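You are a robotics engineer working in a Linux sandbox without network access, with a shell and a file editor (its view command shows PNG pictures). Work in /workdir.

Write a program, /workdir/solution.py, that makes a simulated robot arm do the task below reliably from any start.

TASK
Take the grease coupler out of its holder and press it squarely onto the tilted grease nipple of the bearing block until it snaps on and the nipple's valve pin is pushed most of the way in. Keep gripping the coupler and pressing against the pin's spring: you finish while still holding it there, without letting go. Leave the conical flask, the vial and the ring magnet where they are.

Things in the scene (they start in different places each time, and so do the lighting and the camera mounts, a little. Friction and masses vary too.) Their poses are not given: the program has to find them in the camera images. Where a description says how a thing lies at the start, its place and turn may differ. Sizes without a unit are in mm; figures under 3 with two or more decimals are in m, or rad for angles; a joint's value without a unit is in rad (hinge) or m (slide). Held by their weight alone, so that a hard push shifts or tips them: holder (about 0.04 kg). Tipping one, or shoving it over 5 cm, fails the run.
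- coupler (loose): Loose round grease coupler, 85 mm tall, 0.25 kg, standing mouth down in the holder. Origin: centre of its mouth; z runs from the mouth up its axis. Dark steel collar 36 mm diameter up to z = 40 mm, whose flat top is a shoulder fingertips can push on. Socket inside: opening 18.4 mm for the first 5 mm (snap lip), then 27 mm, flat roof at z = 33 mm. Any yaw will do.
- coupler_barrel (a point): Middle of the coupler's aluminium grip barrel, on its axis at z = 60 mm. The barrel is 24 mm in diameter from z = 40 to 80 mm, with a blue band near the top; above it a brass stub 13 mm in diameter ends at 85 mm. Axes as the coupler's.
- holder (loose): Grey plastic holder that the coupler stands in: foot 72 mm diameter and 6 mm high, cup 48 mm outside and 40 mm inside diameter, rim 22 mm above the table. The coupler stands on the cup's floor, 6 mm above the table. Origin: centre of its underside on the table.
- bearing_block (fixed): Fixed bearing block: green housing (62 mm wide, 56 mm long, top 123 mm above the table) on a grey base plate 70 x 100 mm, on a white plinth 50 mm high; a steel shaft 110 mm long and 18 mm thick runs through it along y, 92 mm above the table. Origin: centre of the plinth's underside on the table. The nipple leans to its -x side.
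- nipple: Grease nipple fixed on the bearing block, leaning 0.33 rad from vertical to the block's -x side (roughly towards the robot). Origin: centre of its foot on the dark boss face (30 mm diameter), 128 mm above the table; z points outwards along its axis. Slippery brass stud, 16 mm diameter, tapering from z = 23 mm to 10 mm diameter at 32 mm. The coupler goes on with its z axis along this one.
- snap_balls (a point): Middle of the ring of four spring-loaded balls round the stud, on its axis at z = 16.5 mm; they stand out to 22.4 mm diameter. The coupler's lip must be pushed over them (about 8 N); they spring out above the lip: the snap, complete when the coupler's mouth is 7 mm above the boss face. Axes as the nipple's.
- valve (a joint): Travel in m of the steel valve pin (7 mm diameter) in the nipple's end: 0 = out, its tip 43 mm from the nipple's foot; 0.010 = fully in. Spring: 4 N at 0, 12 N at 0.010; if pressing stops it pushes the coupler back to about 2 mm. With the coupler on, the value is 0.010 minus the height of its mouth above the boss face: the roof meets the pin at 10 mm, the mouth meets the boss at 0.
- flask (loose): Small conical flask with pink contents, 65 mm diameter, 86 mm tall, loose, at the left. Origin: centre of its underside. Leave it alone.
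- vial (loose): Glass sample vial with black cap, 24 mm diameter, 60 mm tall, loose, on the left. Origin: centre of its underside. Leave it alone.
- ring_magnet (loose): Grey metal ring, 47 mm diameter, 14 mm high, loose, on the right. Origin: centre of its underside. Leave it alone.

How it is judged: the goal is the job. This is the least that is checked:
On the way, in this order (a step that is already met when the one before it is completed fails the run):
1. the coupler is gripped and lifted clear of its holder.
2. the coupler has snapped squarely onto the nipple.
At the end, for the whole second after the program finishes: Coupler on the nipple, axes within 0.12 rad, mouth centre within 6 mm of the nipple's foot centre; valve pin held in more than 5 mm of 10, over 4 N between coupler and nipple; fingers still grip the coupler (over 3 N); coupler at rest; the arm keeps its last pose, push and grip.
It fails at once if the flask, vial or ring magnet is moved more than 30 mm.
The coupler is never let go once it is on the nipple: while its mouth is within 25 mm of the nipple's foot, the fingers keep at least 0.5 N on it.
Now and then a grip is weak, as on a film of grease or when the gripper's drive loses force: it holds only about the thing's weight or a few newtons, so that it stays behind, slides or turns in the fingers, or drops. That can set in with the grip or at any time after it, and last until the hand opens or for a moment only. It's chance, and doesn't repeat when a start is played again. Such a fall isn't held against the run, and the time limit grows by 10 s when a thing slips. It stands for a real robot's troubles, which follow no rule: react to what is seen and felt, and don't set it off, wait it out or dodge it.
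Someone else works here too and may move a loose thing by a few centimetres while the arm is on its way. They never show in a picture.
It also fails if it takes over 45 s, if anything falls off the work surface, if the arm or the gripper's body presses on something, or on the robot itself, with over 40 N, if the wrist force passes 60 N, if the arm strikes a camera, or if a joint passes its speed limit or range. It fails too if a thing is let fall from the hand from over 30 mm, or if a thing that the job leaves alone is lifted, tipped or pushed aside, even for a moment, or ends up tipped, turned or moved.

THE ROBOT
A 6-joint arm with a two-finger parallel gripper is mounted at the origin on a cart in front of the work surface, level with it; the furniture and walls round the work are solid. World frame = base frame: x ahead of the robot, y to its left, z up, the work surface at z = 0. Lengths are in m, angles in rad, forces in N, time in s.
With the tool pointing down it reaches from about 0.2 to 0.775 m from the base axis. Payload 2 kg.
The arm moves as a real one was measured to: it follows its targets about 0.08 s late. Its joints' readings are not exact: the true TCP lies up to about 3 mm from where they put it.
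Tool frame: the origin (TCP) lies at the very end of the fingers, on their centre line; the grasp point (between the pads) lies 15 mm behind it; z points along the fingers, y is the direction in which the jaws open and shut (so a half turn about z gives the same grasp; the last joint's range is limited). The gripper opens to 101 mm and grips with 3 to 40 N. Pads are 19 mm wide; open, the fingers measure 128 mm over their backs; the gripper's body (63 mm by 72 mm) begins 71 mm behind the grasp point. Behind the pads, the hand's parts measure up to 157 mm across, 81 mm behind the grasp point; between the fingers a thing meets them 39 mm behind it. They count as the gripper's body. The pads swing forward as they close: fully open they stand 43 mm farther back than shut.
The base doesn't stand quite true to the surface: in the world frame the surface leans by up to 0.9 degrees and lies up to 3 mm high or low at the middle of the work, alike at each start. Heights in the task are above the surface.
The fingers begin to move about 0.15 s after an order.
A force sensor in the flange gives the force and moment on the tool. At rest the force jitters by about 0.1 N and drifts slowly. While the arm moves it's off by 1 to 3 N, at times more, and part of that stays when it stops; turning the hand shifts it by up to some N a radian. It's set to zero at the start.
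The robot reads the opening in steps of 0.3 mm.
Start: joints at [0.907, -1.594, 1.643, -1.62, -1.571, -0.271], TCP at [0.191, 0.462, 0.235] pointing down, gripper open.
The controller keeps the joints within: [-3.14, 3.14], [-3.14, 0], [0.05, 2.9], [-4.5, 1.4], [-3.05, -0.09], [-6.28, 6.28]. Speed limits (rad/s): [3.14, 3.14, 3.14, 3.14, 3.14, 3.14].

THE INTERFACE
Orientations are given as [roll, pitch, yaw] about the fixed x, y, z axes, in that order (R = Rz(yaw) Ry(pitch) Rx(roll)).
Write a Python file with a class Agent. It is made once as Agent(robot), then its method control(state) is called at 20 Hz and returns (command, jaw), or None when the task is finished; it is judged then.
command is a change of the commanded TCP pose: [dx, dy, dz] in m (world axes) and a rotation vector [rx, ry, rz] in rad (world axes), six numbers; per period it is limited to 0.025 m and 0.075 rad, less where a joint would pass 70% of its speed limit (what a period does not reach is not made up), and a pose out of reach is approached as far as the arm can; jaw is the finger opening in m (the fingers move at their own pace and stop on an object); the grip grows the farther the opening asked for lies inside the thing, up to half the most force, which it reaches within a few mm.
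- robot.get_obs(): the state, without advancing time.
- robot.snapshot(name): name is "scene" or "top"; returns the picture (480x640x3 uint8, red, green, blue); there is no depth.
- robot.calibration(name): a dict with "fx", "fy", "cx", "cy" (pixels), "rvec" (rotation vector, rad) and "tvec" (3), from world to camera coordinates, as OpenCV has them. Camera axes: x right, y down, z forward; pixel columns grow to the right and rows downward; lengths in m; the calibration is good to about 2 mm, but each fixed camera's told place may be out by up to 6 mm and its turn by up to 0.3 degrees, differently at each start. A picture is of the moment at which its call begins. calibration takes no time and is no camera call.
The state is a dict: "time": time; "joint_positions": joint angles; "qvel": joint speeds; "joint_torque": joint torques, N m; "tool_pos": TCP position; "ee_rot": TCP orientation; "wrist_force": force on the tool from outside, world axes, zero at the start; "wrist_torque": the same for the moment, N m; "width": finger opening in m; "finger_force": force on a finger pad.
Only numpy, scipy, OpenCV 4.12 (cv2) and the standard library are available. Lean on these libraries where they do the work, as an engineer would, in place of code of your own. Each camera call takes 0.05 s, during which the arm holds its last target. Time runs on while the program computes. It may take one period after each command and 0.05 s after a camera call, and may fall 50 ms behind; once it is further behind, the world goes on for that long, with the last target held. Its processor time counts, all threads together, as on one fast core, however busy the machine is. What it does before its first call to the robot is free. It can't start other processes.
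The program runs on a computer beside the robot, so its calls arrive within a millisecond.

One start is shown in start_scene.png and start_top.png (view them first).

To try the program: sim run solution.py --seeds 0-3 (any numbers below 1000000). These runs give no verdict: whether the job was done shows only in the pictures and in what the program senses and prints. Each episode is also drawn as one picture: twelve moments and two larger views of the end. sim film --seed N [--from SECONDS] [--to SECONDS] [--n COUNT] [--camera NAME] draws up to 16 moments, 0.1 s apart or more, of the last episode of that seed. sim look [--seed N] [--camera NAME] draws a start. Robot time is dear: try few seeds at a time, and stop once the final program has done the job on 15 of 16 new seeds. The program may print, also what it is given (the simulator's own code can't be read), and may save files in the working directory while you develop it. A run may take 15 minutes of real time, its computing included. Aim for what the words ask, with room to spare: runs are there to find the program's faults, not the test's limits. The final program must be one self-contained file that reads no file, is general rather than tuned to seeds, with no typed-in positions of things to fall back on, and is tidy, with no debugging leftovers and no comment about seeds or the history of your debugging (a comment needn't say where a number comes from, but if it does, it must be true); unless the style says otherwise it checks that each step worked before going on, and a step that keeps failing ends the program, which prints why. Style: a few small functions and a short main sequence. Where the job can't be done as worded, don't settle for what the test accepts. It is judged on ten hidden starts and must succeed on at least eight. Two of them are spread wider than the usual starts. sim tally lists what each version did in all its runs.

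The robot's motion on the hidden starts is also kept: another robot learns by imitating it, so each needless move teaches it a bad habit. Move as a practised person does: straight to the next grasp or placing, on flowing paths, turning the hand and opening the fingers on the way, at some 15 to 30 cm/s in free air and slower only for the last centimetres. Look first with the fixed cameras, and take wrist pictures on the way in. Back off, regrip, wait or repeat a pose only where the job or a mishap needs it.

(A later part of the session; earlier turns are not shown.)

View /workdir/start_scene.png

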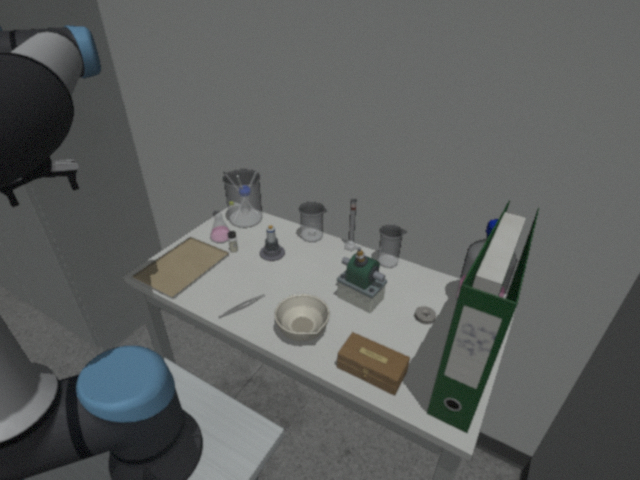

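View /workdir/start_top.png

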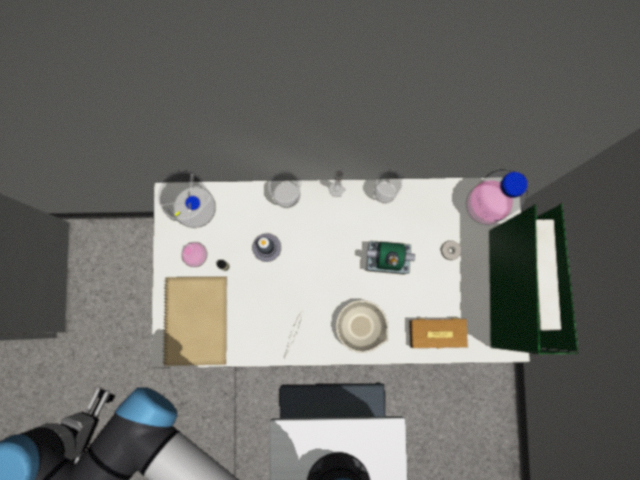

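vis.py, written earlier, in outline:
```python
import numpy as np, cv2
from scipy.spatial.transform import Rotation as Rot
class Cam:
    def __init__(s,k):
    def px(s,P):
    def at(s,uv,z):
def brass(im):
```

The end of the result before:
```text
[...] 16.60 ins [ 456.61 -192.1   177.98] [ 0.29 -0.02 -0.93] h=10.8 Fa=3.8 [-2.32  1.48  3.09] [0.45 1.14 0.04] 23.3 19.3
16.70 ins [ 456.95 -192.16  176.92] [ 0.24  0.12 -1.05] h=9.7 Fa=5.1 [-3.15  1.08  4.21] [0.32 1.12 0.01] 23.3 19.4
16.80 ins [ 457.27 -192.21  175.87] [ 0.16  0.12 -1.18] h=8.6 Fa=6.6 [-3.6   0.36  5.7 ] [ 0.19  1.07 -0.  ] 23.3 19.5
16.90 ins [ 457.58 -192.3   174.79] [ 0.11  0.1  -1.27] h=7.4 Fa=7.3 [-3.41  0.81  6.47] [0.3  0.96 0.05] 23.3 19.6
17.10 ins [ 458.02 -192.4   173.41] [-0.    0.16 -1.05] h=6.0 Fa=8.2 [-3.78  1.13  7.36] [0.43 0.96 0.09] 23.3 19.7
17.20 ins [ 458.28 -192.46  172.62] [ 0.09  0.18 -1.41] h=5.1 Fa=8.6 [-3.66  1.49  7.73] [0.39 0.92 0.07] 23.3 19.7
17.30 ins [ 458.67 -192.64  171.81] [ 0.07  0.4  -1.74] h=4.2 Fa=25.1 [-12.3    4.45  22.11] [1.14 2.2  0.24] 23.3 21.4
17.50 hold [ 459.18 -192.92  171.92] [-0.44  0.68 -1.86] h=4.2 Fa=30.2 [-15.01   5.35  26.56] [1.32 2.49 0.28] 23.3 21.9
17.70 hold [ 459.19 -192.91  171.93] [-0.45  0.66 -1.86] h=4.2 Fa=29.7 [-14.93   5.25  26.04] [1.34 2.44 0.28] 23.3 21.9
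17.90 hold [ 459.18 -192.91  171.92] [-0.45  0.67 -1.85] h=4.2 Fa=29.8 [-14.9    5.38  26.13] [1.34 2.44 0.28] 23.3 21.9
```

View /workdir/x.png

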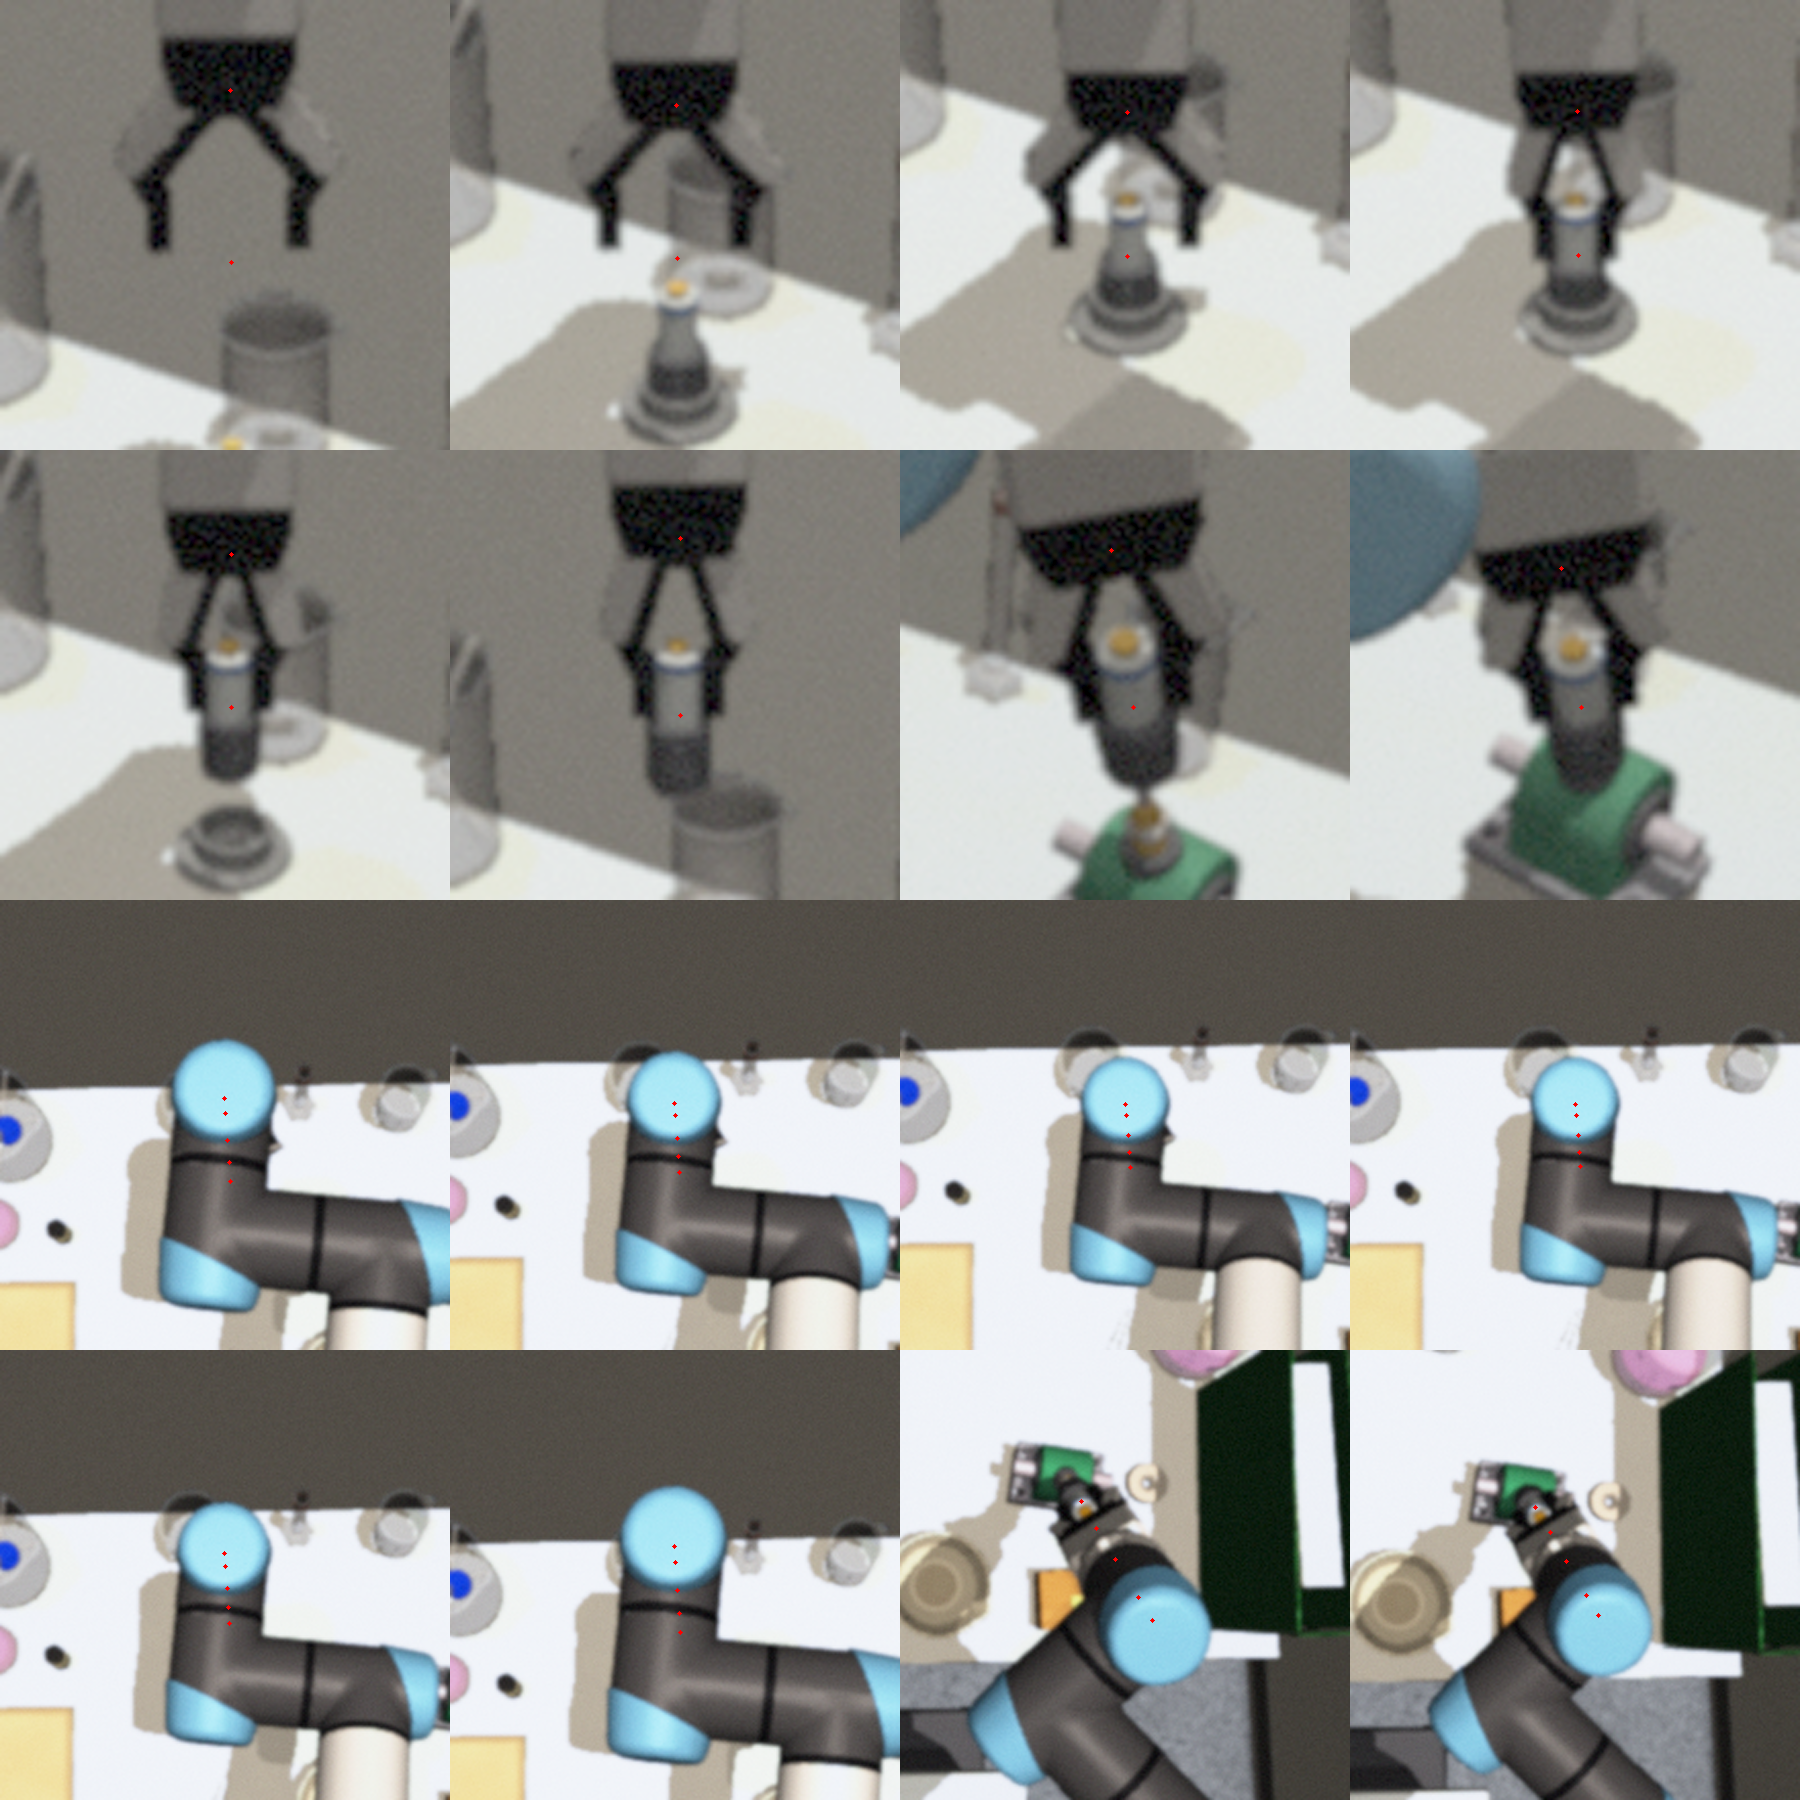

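```bash
cd /workdir; cat > v4.py <<'E'
import pickle,cv2,numpy as np
from vis import Cam,peaks
from scipy.spatial.transform import Rotation as Rot
from scipy.optimize import least_squares
np.set_printoptions(precision=2,suppress=True,linewidth=200)
def chroma(im):
    f=im.astype(np.float32); s=f[::8,::8].reshape(-1,3)+1
    f/=np.median(s/s.mean(1,keepdims=True),0)
    f=cv2.GaussianBlur(f,(0,0),.7)
    r,g,b=cv2.split(f); l=(r+g+b)/3+25
    return ((r+g)/2-b)/l,(g-np.maximum(r,b))/l,(b-r)/l
def dog(y): return cv2.GaussianBlur(y,(0,0),1.2)-cv2.GaussianBlur(y,(0,0),3.5)
a=np.linspace(0,np.pi,25)
H=np.array([(.031*np.cos(t),y,.092+.031*np.sin(t)) for t in a for y in(-.028,.028)]+[(x,y,.06) for x in(-.031,.031) for y in(-.028,.028)])
th=np.linspace(0,2*np.pi,48,endpoint=False);D=np.c_[np.cos(th),np.sin(th)].T
rows=[]
for i in range(6):
    d=pickle.load(open(f'data/s{i}.pkl','rb'));row=[]
    for c in('top','scene'):
        K=Cam(d['cal_'+c]);Y,G,B=chroma(d[c][0])
        if c=='top':
            n,lab,st,ce=cv2.connectedComponentsWithStats((G>.15).astype(np.uint8)); print(i,[(s[4],c_) for s,c_ in zip(st[1:],ce[1:]) if s[4]>30])
            j=min(range(1,n),key=lambda j:abs(st[j,4]-560));P=K.at(ce[j],.11);x0=[P[0],P[1],0,0]
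        u,v=K.px([x0[0],x0[1],.1]).astype(int)
        g=cv2.resize(G[v-32:v+32,u-32:u+32],None,fx=4,fy=4,interpolation=cv2.INTER_CUBIC)
        t=np.median(g[g>.12])/2
        cs=max(cv2.findContours((g>t).astype(np.uint8),0,1)[0],key=cv2.contourArea)[:,0];pts=(cs+.5)/4-.5+[u-32,v-32]
        sup=(pts@D).max(0)
        f=lambda x:(K.px(Rot.from_euler('z',x[2]).apply(H)+[x[0],x[1],0])@D).max(0)+x[3]-sup
        r=least_squares(f,x0,loss='soft_l1',f_scale=.3,x_scale=[.002,.002,.05,1]);x0=r.x
        Rz=Rot.from_euler('z',x0[2]);N=Rz.apply([-.0123-.025*.324,0,.128+.025*.946])+[x0[0],x0[1],0]
        ps=np.array(peaks(dog(Y),.03));j=np.linalg.norm(ps[:,:2]-K.px(N),axis=1).argmin()
        print('  ',c,r.x*[1e3,1e3,1,1],'rms',r.fun.std().round(2),'t',t.round(2),'brass-model px',ps[j,:2]-K.px(N),ps[j,2].round(2),'mm',Rz.inv().apply(K.at(ps[j,:2],N[2])-N)*1e3)
        print('       ',ps[:7].round(2).tolist())
        vis=np.dstack([np.clip(x[v-32:v+32,u-32:u+32]*300+60,0,255) for x in(B,G,Y)]).astype(np.uint8);vis=cv2.resize(vis,None,fx=6,fy=6,interpolation=cv2.INTER_CUBIC)
        m=(K.px(Rz.apply(H)+[x0[0],x0[1],0])-[u-32,v-32]+.5)*6
        cv2.polylines(vis,[cv2.convexHull(m.astype(np.int32))],1,(255,255,255));cv2.circle(vis,tuple(((K.px(N)-[u-32,v-32]+.5)*6).astype(int).tolist()),2,(255,255,255),-1);rows.append(vis)
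cv2.imwrite('x.png',np.vstack([np.hstack(rows[i:i+4]) for i in(0,4,8)]))
for f in('5053','5298'):
    d=pickle.load(open(f'data/e_{f}.pkl','rb'))
    for tag,c,o,im in d['pics']:
        if tag[:3]=='ins' or tag=='start':continue
        K=Cam(d['cal'][c]);Y,G,B=chroma(im);R=Rot.from_euler('xyz',o['ee_rot'])
        P=d['info']['C'] if tag in('high','mid','low') else o['tool_pos']+R.apply([0,0,-.042])
        ps=np.array(peaks(dog(Y),.03));e=np.linalg.norm(ps[:,:2]-K.px(P),axis=1)
        print(tag,c,(ps[e<30]-np.r_[K.px(P),0])[:4].round(2).tolist())
        if c=='top':
            n,lab,st,ce=cv2.connectedComponentsWithStats((B>.2).astype(np.uint8));q=K.px(o['tool_pos']+R.apply([0,0,-.37]));u,v=q.astype(int)
            j=lab[v,u];print('     cap',ce[j]-q,st[j],B[v,u])
E
python3 v4.py
```

View /workdir/x.png

```text
0 [(np.int32(9305), array([539.8 , 286.06])), (np.int32(451), array([322.28, 224.74]))]
   top [587.88  49.85  -0.37  -2.35] rms 0.68 t 0.13 brass-model px [-0.08 -1.7 ] 0.24 mm [3.38 1.53 0.  ]
        [[430.69, 236.34, 0.37], [184.74, 203.62, 0.27], [319.03, 227.2, 0.24], [540.11, 170.92, 0.21], [544.35, 181.87, 0.21], [531.02, 196.25, 0.21], [529.1, 166.38, 0.21]]
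   scene [589.16  54.04  -0.15  -2.71] rms 1.27 t 0.07 brass-model px [-0.36  0.59] 0.17 mm [-2.59 -1.07  0.  ]
        [[406.64, 264.97, 0.24], [314.9, 211.02, 0.17], [507.97, 221.0, 0.14], [242.07, 196.55, 0.14], [317.61, 217.98, 0.14], [497.87, 217.26, 0.12], [502.03, 210.92, 0.11]]
1 [(np.int32(8974), array([528.74, 270.29])), (np.int32(449), array([423.33, 244.27]))]
   top [ 501.19 -196.41    0.33   -2.29] rms 0.38 t 0.14 brass-model px [-2.16 -0.62] 0.3 mm [2.82 3.86 0.  ]
        [[312.06, 258.17, 0.41], [171.23, 196.19, 0.36], [431.19, 251.69, 0.3], [517.59, 179.62, 0.23], [517.39, 149.86, 0.22], [523.87, 152.0, 0.22], [505.08, 155.17, 0.22]]
   scene [ 510.63 -199.72    0.37   -1.83] rms 0.52 t 0.09 brass-model px [-0.45  1.5 ] 0.22 mm [-4.86  0.71 -0.  ]
        [[301.17, 259.01, 0.22], [404.26, 278.44, 0.22], [511.88, 240.1, 0.2], [515.29, 235.37, 0.19], [502.02, 233.18, 0.16], [402.72, 285.39, 0.15], [509.56, 224.83, 0.15]]
2 [(np.int32(8570), array([530.14, 269.85])), (np.int32(426), array([256.83, 211.18]))]
   top [608.04 185.13  -0.35  -2.24] rms 0.43 t 0.13 brass-model px [ 1.34 -0.78] 0.27 mm [ 2.56 -2.23  0.  ]
        [[424.1, 259.81, 0.43], [252.2, 214.36, 0.27], [518.85, 182.03, 0.23], [519.07, 152.88, 0.22], [527.92, 158.1, 0.22], [531.27, 171.4, 0.21], [504.87, 157.84, 0.21]]
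   scene [598.1  187.88  -0.23  -2.39] rms 1.11 t 0.08 brass-model px [0.02 0.36] 0.2 mm [-1.16 -1.49  0.  ]
        [[385.61, 288.16, 0.28], [277.47, 201.2, 0.21], [274.4, 194.29, 0.2], [501.16, 227.3, 0.17], [490.61, 223.84, 0.13], [239.63, 195.43, 0.13], [406.17, 355.77, 0.11]]
3 [(np.int32(8542), array([534.06, 274.45])), (np.int32(454), array([427.65, 216.95]))]
   top [ 583.43 -206.57    0.06   -2.28] rms 0.4 t 0.12 brass-model px [-2.41 -0.77] 0.26 mm [2.09 5.08 0.  ]
        [[312.59, 211.56, 0.37], [181.98, 200.38, 0.35], [431.92, 221.28, 0.26], [524.65, 185.03, 0.23], [523.19, 155.92, 0.22], [507.14, 166.12, 0.21], [530.68, 159.17, 0.21]]
   scene [ 589.57 -193.79    0.05   -1.59] rms 0.55 t 0.08 brass-model px [-0.27  2.02] 0.2 mm [-7.1  -2.15 -0.  ]
        [[417.95, 260.62, 0.2], [327.7, 233.63, 0.19], [513.25, 247.1, 0.17], [517.26, 242.38, 0.17], [416.85, 267.95, 0.16], [250.97, 200.4, 0.16], [504.99, 240.14, 0.14]]
4 [(np.int32(8913), array([531.08, 286.32])), (np.int32(496), array([311.19, 229.32]))]
   top [581.23  50.45  -0.35  -2.52] rms 0.72 t 0.15 brass-model px [ 1.02 -1.3 ] 0.22 mm [ 3.34 -1.19  0.  ]
        [[401.04, 261.56, 0.39], [518.61, 165.96, 0.23], [519.2, 195.25, 0.23], [501.02, 177.44, 0.23], [309.36, 232.63, 0.22], [529.15, 172.85, 0.22], [172.3, 214.75, 0.22]]
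   scene [601.59  65.23  -0.18  -4.74] rms 1.36 t 0.07 brass-model px [-0.07  4.46] 0.19 mm [-14.45 -13.36  -0.  ]
        [[376.02, 276.87, 0.25], [313.98, 213.98, 0.19], [507.98, 231.95, 0.18], [503.6, 219.59, 0.14], [495.11, 228.53, 0.13], [238.65, 196.18, 0.12], [410.83, 361.78, 0.12]]
5 [(np.int32(8367), array([529. , 278.5])), (np.int32(485), array([424.74, 264.17]))]
   top [ 483.15 -199.59   -0.19   -2.5 ] rms 0.44 t 0.15 brass-model px [-1.64 -1.52] 0.29 mm [2.68 4.   0.  ]
        [[304.91, 229.22, 0.36], [179.43, 206.45, 0.31], [427.18, 269.14, 0.29], [504.04, 166.14, 0.23], [515.91, 160.69, 0.23], [513.61, 190.26, 0.23], [530.13, 172.2, 0.23]]
   scene [ 492.97 -193.39   -0.13   -2.47] rms 0.51 t 0.09 brass-model px [-0.25  1.41] 0.28 mm [-4.08 -1.83  0.  ]
        [[395.3, 286.52, 0.28], [311.98, 245.45, 0.24], [514.08, 240.12, 0.21], [501.02, 236.86, 0.17], [240.74, 212.33, 0.16], [508.19, 227.89, 0.15], [420.88, 374.38, 0.14]]
high top [[22.02, -9.17, 0.08], [-3.42, 3.17, 0.06], [4.12, 3.21, 0.06], [-20.79, -3.32, 0.06]]
     cap [-4.38  3.4 ] [ 286  205   54   54 2297] 0.55025184
high scene [[2.04, 0.89, 0.18]]
mid top [[18.9, -2.09, 0.08], [-26.97, -8.31, 0.08], [22.96, -13.35, 0.07], [4.89, 7.83, 0.07]]
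     cap [-4.14  3.27] [ 289  216   47   48 1830] 0.54377884
mid scene [[2.0, 0.66, 0.19]]
low top [[-25.87, -6.82, 0.08], [18.22, -0.56, 0.08], [20.99, -8.53, 0.07], [21.25, -17.19, 0.07]]
     cap [-4.    3.26] [ 290  222   45   45 1613] 0.54278123
low scene [[2.02, 0.91, 0.18]]
closed top [[-26.0, -6.49, 0.08], [17.83, -0.23, 0.08], [21.03, -17.63, 0.07], [-0.48, 11.48, 0.06]]
     cap [-4.01  3.29] [ 290  222   45   45 1615] 0.55336916
closed scene [[0.4, 1.11, 0.2], [6.7, -19.83, 0.04]]
lift top [[-27.11, -7.84, 0.09], [18.76, -0.01, 0.08], [22.98, -17.07, 0.07], [4.01, 10.43, 0.06]]
     cap [-4.16  3.29] [ 289  216   47   49 1823] 0.5524728
lift scene [[0.59, 1.28, 0.2], [4.33, -20.52, 0.05]]
lift2 top [[21.42, -1.29, 0.08], [-1.59, 9.56, 0.07], [-15.82, 6.55, 0.06], [10.35, 7.7, 0.06]]
     cap [-4.37  3.48] [ 286  203   54   55 2390] 0.5496149
lift2 scene [[0.61, 1.31, 0.23], [10.9, 14.63, 0.04], [3.0, 11.06, 0.03], [12.78, 2.98, 0.03]]
hover top [[-3.72, 2.28, 0.46], [-22.99, -13.15, 0.29], [-3.12, -11.75, 0.04], [-22.16, -0.35, 0.04]]
     cap [-4.85  0.65] [ 504  289   58   62 2706] 0.58832765
hover scene [[0.69, 1.11, 0.29], [-15.54, -18.42, 0.06], [-1.14, -24.33, 0.06], [-7.34, -19.52, 0.05]]
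end top [[-3.55, 2.53, 0.46], [-0.36, -11.73, 0.03]]
     cap [-4.22  0.48] [ 486  277   54   58 2464] 0.58062035
end scene [[0.44, 0.57, 0.31], [-10.32, 2.39, 0.06], [16.62, -14.64, 0.05], [-28.7, 1.54, 0.05]]
high top [[-10.81, -26.03, 0.07], [-3.41, -25.12, 0.07], [5.62, -26.12, 0.06], [-6.03, 26.91, 0.05]]
     cap [-0.16  0.49] [ 275  150   52   53 2174] 0.40889156
high scene [[-0.08, 0.07, 0.23], [9.35, 16.57, 0.04]]
mid top [[16.17, -18.32, 0.07], [-3.8, -12.48, 0.07], [4.36, -13.0, 0.06], [-15.75, -15.22, 0.06]]
     cap [-0.14  0.56] [ 279  168   48   47 1780] 0.40560696
mid scene [[-0.06, 0.1, 0.24], [-14.95, -17.48, 0.04], [11.72, 20.15, 0.03]]
low top [[16.8, -11.97, 0.08], [6.97, -6.95, 0.06], [-2.23, -5.82, 0.06], [-14.0, -7.89, 0.06]]
     cap [-0.02  0.91] [ 280  178   46   44 1564] 0.39682135
low scene [[-0.14, 0.44, 0.19], [-4.65, -18.44, 0.04], [14.25, 22.77, 0.03]]
closed top [[13.04, -9.76, 0.07], [-0.89, -5.8, 0.07], [7.38, -6.8, 0.06], [-17.21, -9.7, 0.05]]
     cap [0.  0.9] [ 281  178   45   44 1562] 0.39712355
closed scene [[-0.69, 0.57, 0.19], [-9.89, 6.99, 0.04], [4.11, -16.28, 0.03], [5.85, 9.14, 0.03]]
lift top [[13.52, -12.0, 0.07], [-2.59, -8.02, 0.06], [-9.47, -8.73, 0.06], [-13.14, -9.95, 0.06]]
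     cap [-0.13  0.6 ] [ 279  169   48   46 1768] 0.4012211
lift scene [[-0.54, 0.09, 0.21]]
lift2 top [[15.8, -18.93, 0.07], [-3.31, -13.62, 0.07], [-13.05, -14.86, 0.07], [7.02, -14.79, 0.06]]
     cap [-0.22  0.46] [ 274  147   54   53 2266] 0.40927756
lift2 scene [[-0.65, 0.44, 0.22]]
hover top [[-0.73, 0.15, 0.47], [-9.36, -17.14, 0.06], [21.15, -14.98, 0.04], [24.18, -9.13, 0.04]]
     cap [-1.28 -1.44] [ 442  308   57   62 2695] 0.49710625
hover scene [[-0.06, -0.43, 0.31], [4.24, -27.74, 0.04], [-10.73, -19.29, 0.04], [11.38, -26.52, 0.04]]
end top [[-0.7, 0.13, 0.44], [20.47, 21.28, 0.07], [15.31, 23.62, 0.07], [10.98, 26.63, 0.06]]
     cap [-1.76 -1.2 ] [ 435  299   52   58 2300] 0.49834016
end scene [[0.0, -0.48, 0.32], [-22.2, -18.97, 0.07], [-5.49, 10.51, 0.04], [2.66, -18.95, 0.03]]
```

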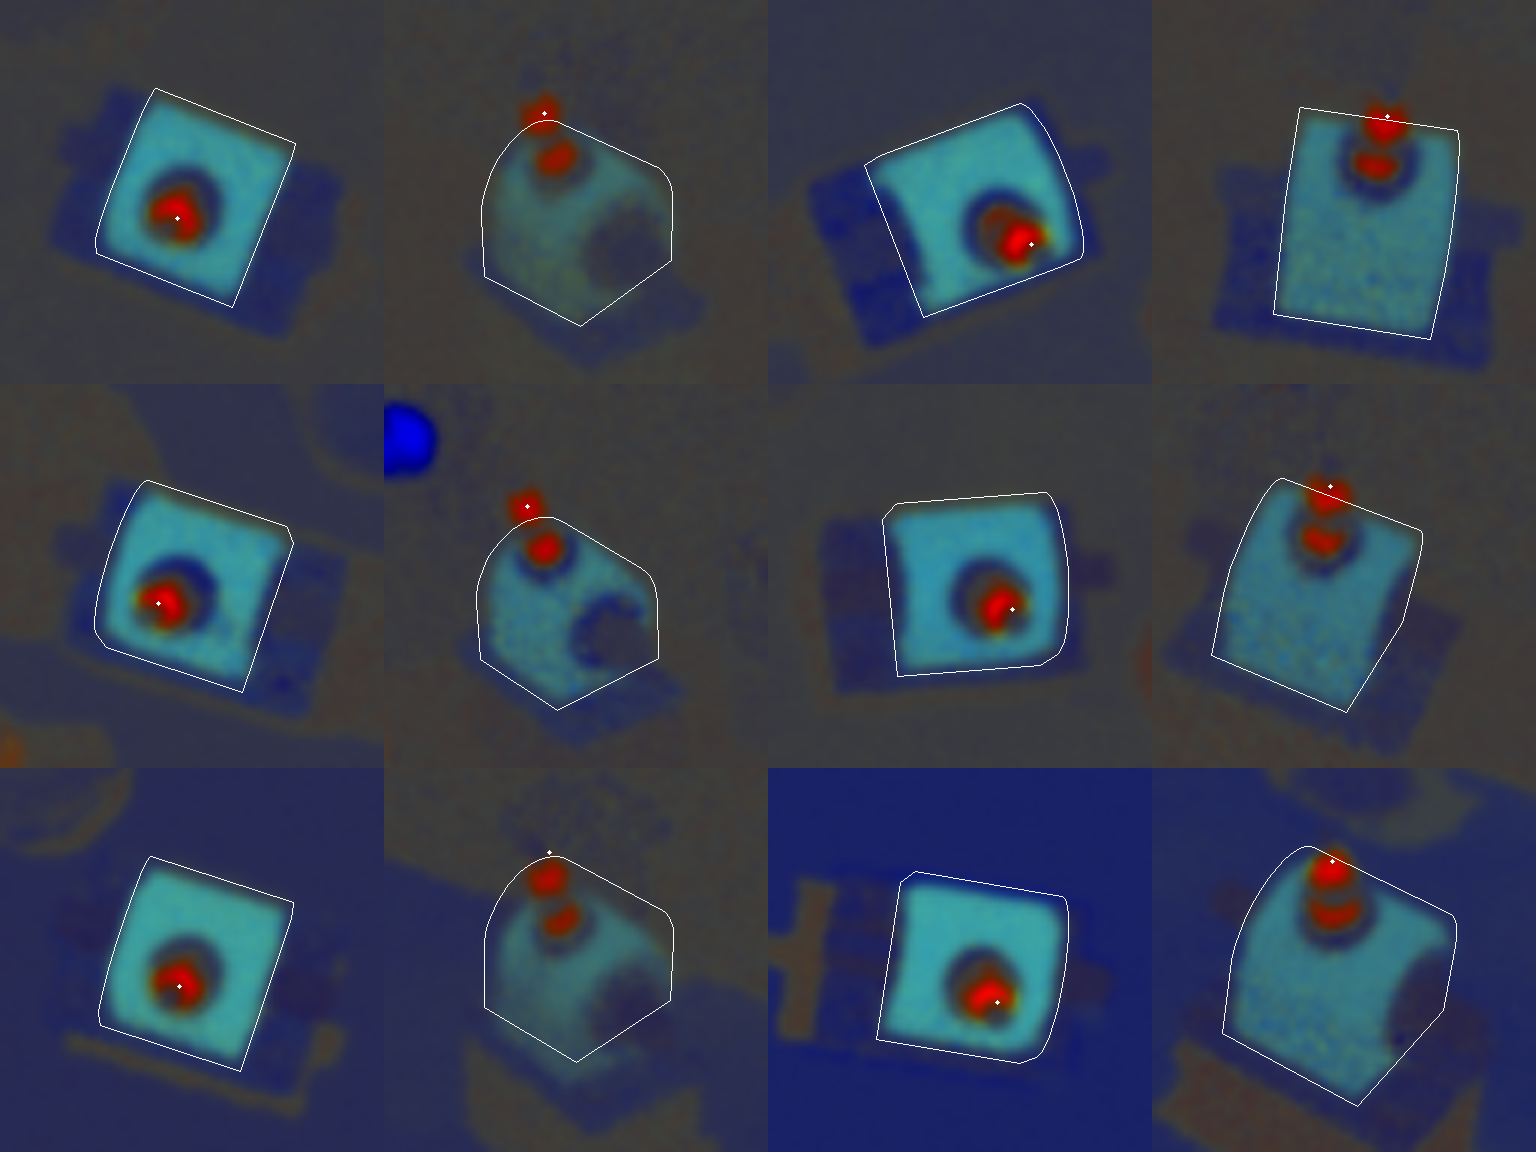

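```bash
cd /workdir; cat > solution.py <<'E'
"""Take the grease coupler from its holder and press it onto the tilted nipple."""
from collections import deque

import cv2
import numpy as np
from scipy.optimize import least_squares
from scipy.spatial.transform import Rotation as Rot

PERIOD = 0.05
UP = np.array([0.0, 0.0, 1.0])

CUP_FLOOR = 0.006
STUB = 0.084
SHOULDER = 0.040
GRIP = 0.043
FOOT_HEIGHT = 0.128
LEAN = 0.33
BRASS = {"top": 0.020, "scene": 0.025}
CAP = 0.37
LEVER = 0.27

OPEN, SHUT = 0.062, 0.012
FAST, NEAR = 0.27, 0.13


class Failed(Exception):
    pass


def unit(v):
    return v / np.linalg.norm(v)


def colours(image):
    rgb = image.astype(np.float32)
    sample = rgb[::8, ::8].reshape(-1, 3) + 1
    rgb /= np.median(sample / sample.mean(1, keepdims=True), 0)
    r, g, b = cv2.split(cv2.GaussianBlur(rgb, (0, 0), 0.7))
    light = (r + g + b) / 3 + 25
    yellow = ((r + g) / 2 - b) / light
    brass = cv2.GaussianBlur(yellow, (0, 0), 1.2) - cv2.GaussianBlur(yellow, (0, 0), 3.5)
    return {"brass": brass, "green": (g - np.maximum(r, b)) / light, "blue": (b - r) / light}


def spots(score, least=0.11):
    peak = (score == cv2.dilate(score, np.ones((5, 5)))) & (score > least)
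    v, u = np.nonzero(peak[1:-1, 1:-1])
    v, u = v + 1, u + 1
    mid = score[v, u]
    shift = [(b - a) / (2 * (2 * mid - a - b) + 1e-9)
             for a, b in ((score[v, u - 1], score[v, u + 1]), (score[v - 1, u], score[v + 1, u]))]
    return np.c_[u + shift[0], v + shift[1]][np.argsort(-mid)]


def nearest(pixels, guess, radius):
    distance = np.linalg.norm(pixels - guess, axis=1)
    return pixels[distance.argmin()] if (distance < radius).any() else None


ERROR = {"top": slice(0, 6), "scene": slice(6, 12)}
NIPPLE, COUPLER = slice(12, 15), slice(15, 18)


class Belief:
    def __init__(self, robot):
        self.cameras = {name: robot.calibration(name) for name in ERROR}
        self.x = np.zeros(18)
        self.cov = np.diag(np.repeat([0.003, 0.0026, 0.003, 0.0026, 0, 0], 3) ** 2)

    def camera(self, name, x=None):
        cal, error = self.cameras[name], (self.x if x is None else x)[ERROR[name]]
        rot = cv2.Rodrigues(np.asarray(cal["rvec"]))[0]
        matrix = np.array([[cal["fx"], 0, cal["cx"]], [0, cal["fy"], cal["cy"]], [0, 0, 1]])
        return matrix @ cv2.Rodrigues(error[3:])[0] @ rot, error[:3] - rot.T @ cal["tvec"]

    def project(self, name, points, x=None):
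        matrix, centre = self.camera(name, x)
        rays = (points - centre) @ matrix.T
        return rays[..., :2] / rays[..., 2:]

    def locate(self, name, pixel, height):
        matrix, centre = self.camera(name)
        ray = np.linalg.solve(matrix, [*pixel, 1])
        return centre + ray * (height - centre[2]) / ray[2]

    def reset(self, part, value, spread):
        self.x[part] = value
        self.cov[part, :] = self.cov[:, part] = 0
        self.loosen(part, spread)

    def loosen(self, part, spread):
        self.cov[part, part] += np.diag(np.square(spread))

    def update(self, model, measured, noise):
        expected = model(self.x)
        slope = np.array([model(self.x + step) - expected for step in 1e-5 * np.eye(18)]).T / 1e-5
        gain = self.cov @ slope.T @ np.linalg.inv(slope @ self.cov @ slope.T + noise ** 2 * np.eye(len(expected)))
        self.x += gain @ (measured - expected)
        self.cov -= gain @ slope @ self.cov

    def see(self, name, point, pixel, noise):
        self.update(lambda x: self.project(name, point(x), x), pixel, noise)

    def reframe(self, part, rot, origin):
        change = np.eye(18)
        change[part, part] = rot.inv().as_matrix()
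        self.x[part] -= origin
        self.x, self.cov = change @ self.x, change @ self.cov @ change.T


def find_block(belief, maps):
    _, labels, stats, centres = cv2.connectedComponentsWithStats((maps["green"] > 0.14).astype(np.uint8))
    brass = spots(maps["brass"])
    for label in np.flatnonzero((stats[:, 4] > 280) & (stats[:, 4] < 900)):
        pixel = nearest(brass, centres[label], 14)
        if pixel is not None:
            break
    else:
        raise Failed("the bearing block is not in sight")
    angles = np.linspace(0, 2 * np.pi, 48, endpoint=False)
    directions = np.array([np.cos(angles), np.sin(angles)])
    outline = (np.argwhere(labels == label)[:, ::-1] @ directions).max(0)
    profile = [(0.031 * c, 0.092 + 0.031 * s) for c, s in directions.T[:25]] + [(-0.031, 0.06), (0.031, 0.06)]
    housing = np.array([(x, y, z) for x, z in profile for y in (-0.028, 0.028)])

    def misfit(p):
        points = Rot.from_rotvec(p[2] * UP).apply(housing) + [p[0], p[1], 0]
        return (belief.project("top", points) @ directions).max(0) + p[3] - outline

    centre = belief.locate("top", centres[label], 0.11)
    away = centre - belief.locate("top", pixel, FOOT_HEIGHT + BRASS["top"])
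    fit = least_squares(misfit, [*centre[:2], np.arctan2(away[1], away[0]), -2], x_scale=[0.002, 0.002, 0.05, 1])
    return pixel, Rot.from_euler("yz", [-LEAN, fit.x[2]]).apply(UP)


def hand_down(yaw):
    return Rot.from_euler("xyz", [np.pi, 0, yaw])


class Arm:
    SMOOTHING = 7

    def __init__(self, robot):
        self.robot = robot
        self.read()
        self.target, self.aim, self.jaw = self.pos, self.rot, self.state["width"]
        self.restart()

    def read(self):
        self.state = self.robot.get_obs()
        self.pos = np.array(self.state["tool_pos"])
        self.rot = Rot.from_euler("xyz", self.state["ee_rot"])
        self.force = np.array(self.state["wrist_force"])
        self.torque = np.array(self.state["wrist_torque"])

    def restart(self):
        self.trail = deque([(self.target, self.aim)] * self.SMOOTHING, self.SMOOTHING)

    def send(self, pos, rot):
        command = np.r_[pos - self.target, (rot * self.aim.inv()).as_rotvec()]
        self.target, self.aim = pos, rot
        yield command, self.jaw
        self.read()

    def glide(self, pos, rot):
        self.trail.append((pos, rot))
        places, turns = zip(*self.trail)
        yield from self.send(np.mean(places, 0), Rot.concatenate(turns).mean())

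    def move(self, pos, rot, speed):
        start, start_rot = self.trail[-1]
        turn = (rot * start_rot.inv()).as_rotvec()
        steps = int(max(np.linalg.norm(pos - start) / speed, np.linalg.norm(turn) / 1.1) / PERIOD) + 1
        for share in np.arange(1, steps + 1) / steps:
            yield from self.glide(start + share * (pos - start), Rot.from_rotvec(share * turn) * start_rot)

    def settle(self, periods=SMOOTHING):
        for _ in range(periods):
            yield from self.glide(*self.trail[-1])


class Agent:
    def __init__(self, robot):
        self.robot = robot
        self.arm = Arm(robot)
        self.belief = Belief(robot)
        self.steps = self.task()

    def control(self, state):
        try:
            return next(self.steps, None)
        except Failed as reason:
            print("Stopped:", reason)
            return None

    def look(self, name):
        self.arm.read()
        return colours(self.robot.snapshot(name))

    def survey(self):
        belief = self.belief
        top, scene = self.look("top"), self.look("scene")
        seen = spots(scene["brass"])
        pixel, self.axis = find_block(belief, top)
        foot = belief.locate("top", pixel, FOOT_HEIGHT + BRASS["top"] * self.axis[2]) - BRASS["top"] * self.axis
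        belief.reset(NIPPLE, foot, [0.02, 0.02, 0.0025])
        belief.see("top", lambda x: x[NIPPLE] + BRASS["top"] * self.axis, pixel, 0.5)
        for pixel in spots(top["brass"], 0.2):
            stub = belief.locate("top", pixel, CUP_FLOOR + STUB)
            match = nearest(seen, belief.project("scene", stub), 8)
            if match is not None and np.linalg.norm(stub[:2] - foot[:2]) > 0.07:
                break
        else:
            raise Failed("the coupler is not in sight")
        belief.reset(COUPLER, stub, [0.02, 0.02, 0.0025])
        belief.see("top", lambda x: x[COUPLER], pixel, 0.3)
        belief.see("scene", lambda x: x[COUPLER], match, 0.3)
        pixel = nearest(seen, belief.project("scene", belief.x[NIPPLE] + BRASS["scene"] * self.axis), 3.5)
        if pixel is not None:
            belief.see("scene", lambda x: x[NIPPLE] + BRASS["scene"] * self.axis, pixel, 0.5)
        print("survey", belief.x * 1e3, self.axis, pixel)

    def register_hand(self):
        blue = self.look("top")["blue"]
        cap = self.arm.pos - self.arm.rot.apply(CAP * UP)
        _, _, stats, centres = cv2.connectedComponentsWithStats((blue > 0.22).astype(np.uint8))
        pixel = nearest(centres[1:][stats[1:, 4] > 1000], self.belief.project("top", cap), 10)
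        print("cap", pixel, self.belief.project("top", cap))
        if pixel is not None:
            self.belief.see("top", lambda x: cap, pixel, 0.9)

    def track_coupler(self):
        belief = self.belief
        stub = belief.x[COUPLER]
        for pixel in spots(self.look("scene")["brass"]):
            place = belief.locate("scene", pixel, stub[2])
            distance = np.linalg.norm(place - stub)
            if distance < 0.08:
                print("track", self.arm.state["time"], (place - stub) * 1e3)
                if distance > 0.003:
                    belief.loosen(COUPLER, [0.03, 0.03, 0.0005])
                    belief.see("scene", lambda x: x[COUPLER], pixel, 0.3)
                return True
        return False

    def check_grip(self, name):
        belief, arm = self.belief, self.arm
        seen = spots(self.look(name)["brass"])

        def stub(x):
            return arm.pos + arm.rot.apply(x[COUPLER])
        guess = belief.project(name, stub(belief.x))
        pixel = nearest(seen, guess, 10)
        print("grip", arm.state["time"], name, None if pixel is None else pixel - guess, arm.state["width"], arm.state["finger_force"])
        if pixel is not None and np.linalg.norm(pixel - guess) < 3:
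            belief.loosen(COUPLER, [0.0004] * 3)
            belief.see(name, stub, pixel, 0.4)

    def pick(self):
        arm, belief = self.arm, self.belief

        def stub():
            return belief.x[COUPLER]
        view = stub() - belief.camera("scene")[1]
        rot = hand_down(np.arctan2(view[1], view[0]))
        arm.jaw = OPEN
        above = stub() + 0.11 * UP
        yield from arm.move(above + 0.07 * unit(arm.pos - above), rot, FAST)
        self.track_coupler()
        yield from arm.move(stub() + 0.065 * UP, rot, FAST)
        self.register_hand()
        yield from arm.move(stub() + 0.01 * UP, rot, NEAR)
        self.track_coupler()
        yield from arm.move(stub() + (GRIP - STUB) * UP, rot, NEAR)
        yield from arm.settle(3)
        self.track_coupler()
        arm.jaw = SHUT
        for _ in range(20):
            yield from arm.settle(1)
            if arm.state["finger_force"] > 12:
                break
        belief.reframe(COUPLER, arm.rot, arm.pos)
        print("grasp", belief.x[COUPLER] * 1e3, arm.pos)
        belief.loosen(COUPLER, [0.0007, 0.01, 0.0005])
        belief.update(lambda x: x[COUPLER][1:2], [0.0], 0.0006)
        self.check_grip("scene")
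        yield from arm.move(arm.pos + 0.06 * UP, rot, 0.16)
        self.check_grip("scene")

    def over_nipple(self, height, rot):
        x = self.belief.x
        return x[NIPPLE] + (height + STUB) * self.axis - rot.apply(x[COUPLER])

    def carry(self):
        arm = self.arm
        rot = Rot.align_vectors(self.axis, UP)[0] * arm.aim
        hover = self.over_nipple(0.08, rot)
        back = (arm.pos - hover) * [1, 1, 0]
        yield from arm.move(hover + 0.07 * unit(back), rot, FAST)
        yield from arm.move(hover, rot, 0.2)
        yield from arm.move(self.over_nipple(0.06, rot), rot, 0.08)
        self.check_grip("scene")
        yield from arm.move(self.over_nipple(0.052, rot), rot, 0.06)
        self.check_grip("top")
        yield from arm.move(self.over_nipple(0.040, rot), rot, 0.04)

    def press(self):
        arm, axis, rot = self.arm, self.axis, self.arm.trail[-1][1]
        seat = self.over_nipple(0, rot)
        print("final", self.belief.x * 1e3)
        free = []
        for _ in range(3):
            yield from arm.settle(1)
            free.append(np.r_[arm.force, arm.torque])
        zero = np.mean(free, 0)
        for _ in range(160):
            push = (arm.force - zero[:3]) @ axis
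            side = np.cross(axis, arm.torque - zero[3:]) / LEVER
            height = (arm.pos - seat) @ axis
            if push > 17:
                break
            speed = 0.02 * np.clip(1 - push / 22, 0.3, 1)
            yield from arm.send(arm.target - speed * PERIOD * axis + np.clip(1e-4 * side, -7e-4, 7e-4), rot)
        off = arm.pos - seat
        print("seat", height * 1e3, push, rot.inv().apply(off) * 1e3)
        yield from arm.send(arm.target + ((arm.pos - arm.target) @ axis - 0.0001) * axis, rot)
        arm.restart()
        yield from arm.settle(5)
        print("hold", (arm.pos - seat) @ axis * 1e3, (arm.force - zero[:3]) @ axis, arm.state["finger_force"])

    def task(self):
        self.survey()
        yield from self.pick()
        yield from self.carry()
        yield from self.press()
E
cat > tail.py <<'E'


import pickle as _pk
np.set_printoptions(precision=2, suppress=True, linewidth=200)
_Base = Agent
class _Proxy:
    def __init__(s, r): s.r = r; s.pics = []
    def get_obs(s): return s.r.get_obs()
    def calibration(s, n): return s.r.calibration(n)
    def snapshot(s, n):
        o = s.r.get_obs(); im = s.r.snapshot(n); s.pics.append((n, o, im)); return im
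class Agent(_Base):
    def __init__(s, r):
        s._p = _Proxy(r); s._log = []; super().__init__(s._p)
    def control(s, st):
        try: c = super().control(st)
        except Exception:
            import traceback; print(traceback.format_exc()); c = None
        s._log.append((st, c))
        if c is None:
            pics = s._p.pics
            if st['time'] < 44: s._p.snapshot('scene'); s._p.snapshot('top')
            cal = {n: s._p.calibration(n) for n in ('top', 'scene')}
            name = 'data/r%s_%d.pkl' % (_TAG, round(1e4 * cal['top']['tvec'][1]))
            _pk.dump(dict(log=s._log, pics=pics, cal=cal, x=s.belief.x, axis=getattr(s,'axis',None)), open(name, 'wb')); print(name)
        return c
E
cat > dev.sh <<'E'
#!/bin/bash
# dev.sh tag seeds [extra file]
(cat solution.py; echo "_TAG='$1'"; [ -n "$3" ] && cat $3; cat tail.py) > dev.py
sim run dev.py --seeds $2
E
chmod +x dev.sh; ./dev.sh a 0-5
```

```text
seed 0: ran (11.8 s)
  peaks (forces smoothed over 0.04 s; joint_speed as a share of its limit): {'wrist_N': 22.85, 'joint_speed': 0.22}
  printed:
    survey [  -0.52   -0.17    0.4     0.31   -0.4     0.62    0.56    0.19   -0.03   -0.46   -0.23   -0.82  578.11   54.38  126.7   562.01 -195.65   91.04] [-0.29  0.13  0.95] [314.95 210.99]
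    track 2.65 [ 0.32 -0.11 -0.  ]
    cap [466.44 204.9 ] [467.03 206.82]
    track 3.55 [-1.78 -0.42 -0.  ]
    track 4.15 [-1.84 -0.47 -0.  ]
    grasp [ -0.07  -0.01 -40.87] [ 0.56 -0.2   0.05]
    grip 4.7 scene [0.63 0.59] 0.023288000000000003 17.85758525133133
    grip 5.15 scene [0.2  0.18] 0.023288000000000003 17.95950561761856
    grip 6.7 scene [-0.08 -1.56] 0.023288000000000003 18.01476538181305
    grip 6.95 top None 0.023288000000000003 18.0039381980896
    final [ -2.11  -0.83   0.29   1.11   0.05   0.27   1.92   1.73  -2.39   0.24   0.18   1.83 575.51  54.21 126.36   0.37   0.45 -41.45]
    seat 0.6206182465662213 24.89021822192465 [-1.88  0.43 -0.62]
    hold 1.2577608430718723 11.254013223807693 19.668332934379578
    data/ra_5407.pkl
seed 1: ran (10.8 s)
  peaks (forces smoothed over 0.04 s; joint_speed as a share of its limit): {'wrist_N': 20.99, 'joint_speed': 0.23}
  printed:
    survey [   1.1    -1.96    0.25   -1.15   -1.94    0.05   -1.22    2.17   -0.01   -0.07    1.81   -0.08  492.45 -202.21  127.87  481.58   50.54   89.96] [-0.31 -0.1   0.95] [404.37 278.53]
    track 1.75 [ 0.03 -0.06  0.  ]
    cap [287.31 252.33] [288.7  250.34]
    track 2.65 [-0.91 -0.77  0.  ]
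    track 3.25 [-1.69 -1.14  0.  ]
    grasp [ -0.15  -0.18 -40.73] [0.48 0.05 0.05]
    grip 3.8 scene [-0.2   0.45] 0.023288000000000003 17.506671845912933
    grip 4.25 scene [-0.05  0.34] 0.023288000000000003 18.026625216007233
    grip 5.85 scene [0.31 0.29] 0.023288000000000003 18.046555817127228
    grip 6.05 top [-0.16 -0.01] 0.023288000000000003 18.049120903015137
    final [   2.82   -3.19    0.52   -1.73   -2.65    0.      0.27    1.33    0.27   -0.12    0.25    0.4   494.86 -204.29  128.17   -1.03   -0.05  -40.18]
    seat 2.6316956234718862 24.224332824622806 [ 0.8  -0.19 -2.63]
    hold 3.240380910604152 11.499126139596347 19.697858691215515
    data/ra_5053.pkl
seed 2: ran (12.35 s)
  peaks (forces smoothed over 0.04 s; joint_speed as a share of its limit): {'wrist_N': 17.28, 'joint_speed': 0.24}
  printed:
    survey [  -1.47    1.08   -0.2     1.45    1.01    0.62    1.62   -1.2     1.08   -1.3    -1.74   -0.73  593.83  190.25  126.66  482.25 -191.59   90.73] [-0.31  0.11  0.95] [274.41 194.29]
    track 2.5 [ 0.1  -0.05 -0.  ]
    cap [449.16 242.26] [452.44 242.7 ]
    track 3.4 [-0.31 -0.38  0.  ]
    track 4.0 [-0.03  0.23  0.  ]
    grasp [ -0.09  -0.06 -40.84] [ 0.48 -0.2   0.05]
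    grip 4.55 scene [0.08 0.44] 0.023288000000000003 17.39256262779236
    grip 5.0 scene [0.02 0.37] 0.023288000000000003 18.147910237312317
    grip 7.0 scene [-0.44 -0.97] 0.023288000000000003 18.186168372631073
    grip 7.25 top None 0.023288000000000003 18.181324303150177
    final [ -1.86  -1.67   0.19   1.87  -0.14   0.14   3.62  -2.22  -0.19  -0.22  -3.08   0.74 593.14 185.83 126.34  -0.58   0.09 -41.46]
    seat -2.5112271781321884 19.938894311615375 [0.4  0.34 2.51]
    hold -1.8696801337994007 11.370273775863923 23.843413721770048
    data/ra_5233.pkl
seed 3: ran (11.1 s)
  peaks (forces smoothed over 0.04 s; joint_speed as a share of its limit): {'wrist_N': 17.13, 'joint_speed': 0.19}
  printed:
    survey [  -0.35    1.36   -0.46    0.42    1.38   -0.03    0.4    -1.51    0.17    0.09   -1.05   -0.05  570.96 -199.49  128.53  598.46   60.48   89.67] [-0.32 -0.02  0.95] [417.96 260.55]
    track 2.0 [-0.11 -0.04 -0.  ]
    cap [289.89 181.98] [290.12 182.  ]
    track 2.9 [-2.49 -1.73  0.  ]
    track 3.5 [-0.11 -0.07 -0.  ]
    grasp [ -0.1   -0.02 -40.84] [0.6  0.06 0.05]
    grip 4.05 scene [0.29 0.  ] 0.023288000000000003 17.802234292030334
    grip 4.5 scene [-0.02 -0.23] 0.023288000000000003 17.99056738615036
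    grip 6.15 scene [-0.14 -1.59] 0.023288000000000003 18.042448461055756
    grip 6.35 top [ 0.62 -0.16] 0.023288000000000003 18.042419850826263
    final [  -0.45    1.24   -1.45   -0.16    2.12   -0.64    0.17   -1.79   -0.81   -1.47   -0.84   -1.66  571.45 -198.78  128.1     3.44    0.47  -40.59]
    seat 2.822292725137331 19.432549996155743 [-1.17 -0.45 -2.82]
    hold 3.437822726043942 11.793867070282898 19.757574498653412
    data/ra_5199.pkl
seed 4: ran (11.7 s)
  peaks (forces smoothed over 0.04 s; joint_speed as a share of its limit): {'wrist_N': 20.19, 'joint_speed': 0.23}
  printed:
    survey [   0.19   -0.12    0.76   -0.51   -0.5     1.3    -0.22    0.14   -1.51    0.66   -0.31   -1.41  571.79   53.09  127.25  504.14 -148.48   91.27] [-0.3   0.11  0.95] [313.96 214.02]
    track 2.4 [ 0.42 -0.33  0.  ]
    cap [421.02 247.  ] [423.17 243.68]
    track 3.3 [-1.32 -0.71  0.  ]
    track 3.9 [-1.36 -0.58  0.  ]
    grasp [ -0.08  -0.05 -40.85] [ 0.51 -0.15  0.05]
    grip 4.45 scene [0.35 0.47] 0.023288000000000003 17.436945140361786
    grip 4.9 scene [0.12 0.21] 0.023288000000000003 18.03374469280243
    grip 6.35 scene [-0.52 -0.7 ] 0.023288000000000003 18.068548142910004
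    grip 6.6 top None 0.023288000000000003 18.063154220581055
    final [  2.93  -2.04   1.73  -1.49  -0.82   1.49   2.97  -0.72  -1.9    0.06  -1.99  -0.83 575.9   50.76 127.56  -0.48   0.11 -41.55]
    seat -2.7902512293030144 22.48959469138161 [ 0.51 -1.52  2.79]
    hold -2.1296430430863755 11.111332617383873 24.50643975287676
    data/ra_5429.pkl
seed 5: ran (11.0 s)
  peaks (forces smoothed over 0.04 s; joint_speed as a share of its limit): {'wrist_N': 22.35, 'joint_speed': 0.21}
  printed:
    survey [   0.2     0.04    0.17   -0.11    0.08    0.52   -0.22   -0.05   -0.72    0.21   -0.29   -0.4   474.03 -194.46  128.92  569.35   72.62   89.46] [-0.32  0.06  0.95] [395.38 286.43]
    track 1.9 [-0.15  0.07 -0.  ]
    cap [279.96 201.36] [280.28 200.76]
    track 2.8 [-0.34 -0.   -0.  ]
    track 3.4 [-1.3 -0.7 -0. ]
    grasp [ -0.15  -0.16 -40.73] [0.57 0.07 0.05]
    grip 3.95 scene [-0.18  0.4 ] 0.023288000000000003 18.030279278755188
    grip 4.4 scene [0.37 0.05] 0.023288000000000003 18.042140007019043
    grip 6.05 scene [ 0.33 -0.81] 0.023288000000000003 18.084542155265808
    grip 6.25 top [-0.49  0.31] 0.023288000000000003 18.09120386838913
    final [   0.72   -0.53    0.68   -0.63    0.26    0.96   -0.24    0.15   -1.68   -0.9    -1.14   -0.85  475.19 -194.73  128.58    0.62    0.07  -40.22]
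    seat 1.942860047575472 25.39406685501948 [-0.23 -0.51 -1.94]
    hold 2.49226328863058 11.543914276107708 19.77562129497528
    data/ra_5298.pkl
seed 0 drawn, picture: /workdir/pics/film_14_0.png
seed 1 drawn, picture: /workdir/pics/film_14_1.png
seed 2 drawn, picture: /workdir/pics/film_14_2.png
seed 3 drawn, picture: /workdir/pics/film_14_3.png
seed 4 drawn, picture: /workdir/pics/film_14_4.png
seed 5 drawn, picture: /workdir/pics/film_14_5.png
6 run
```

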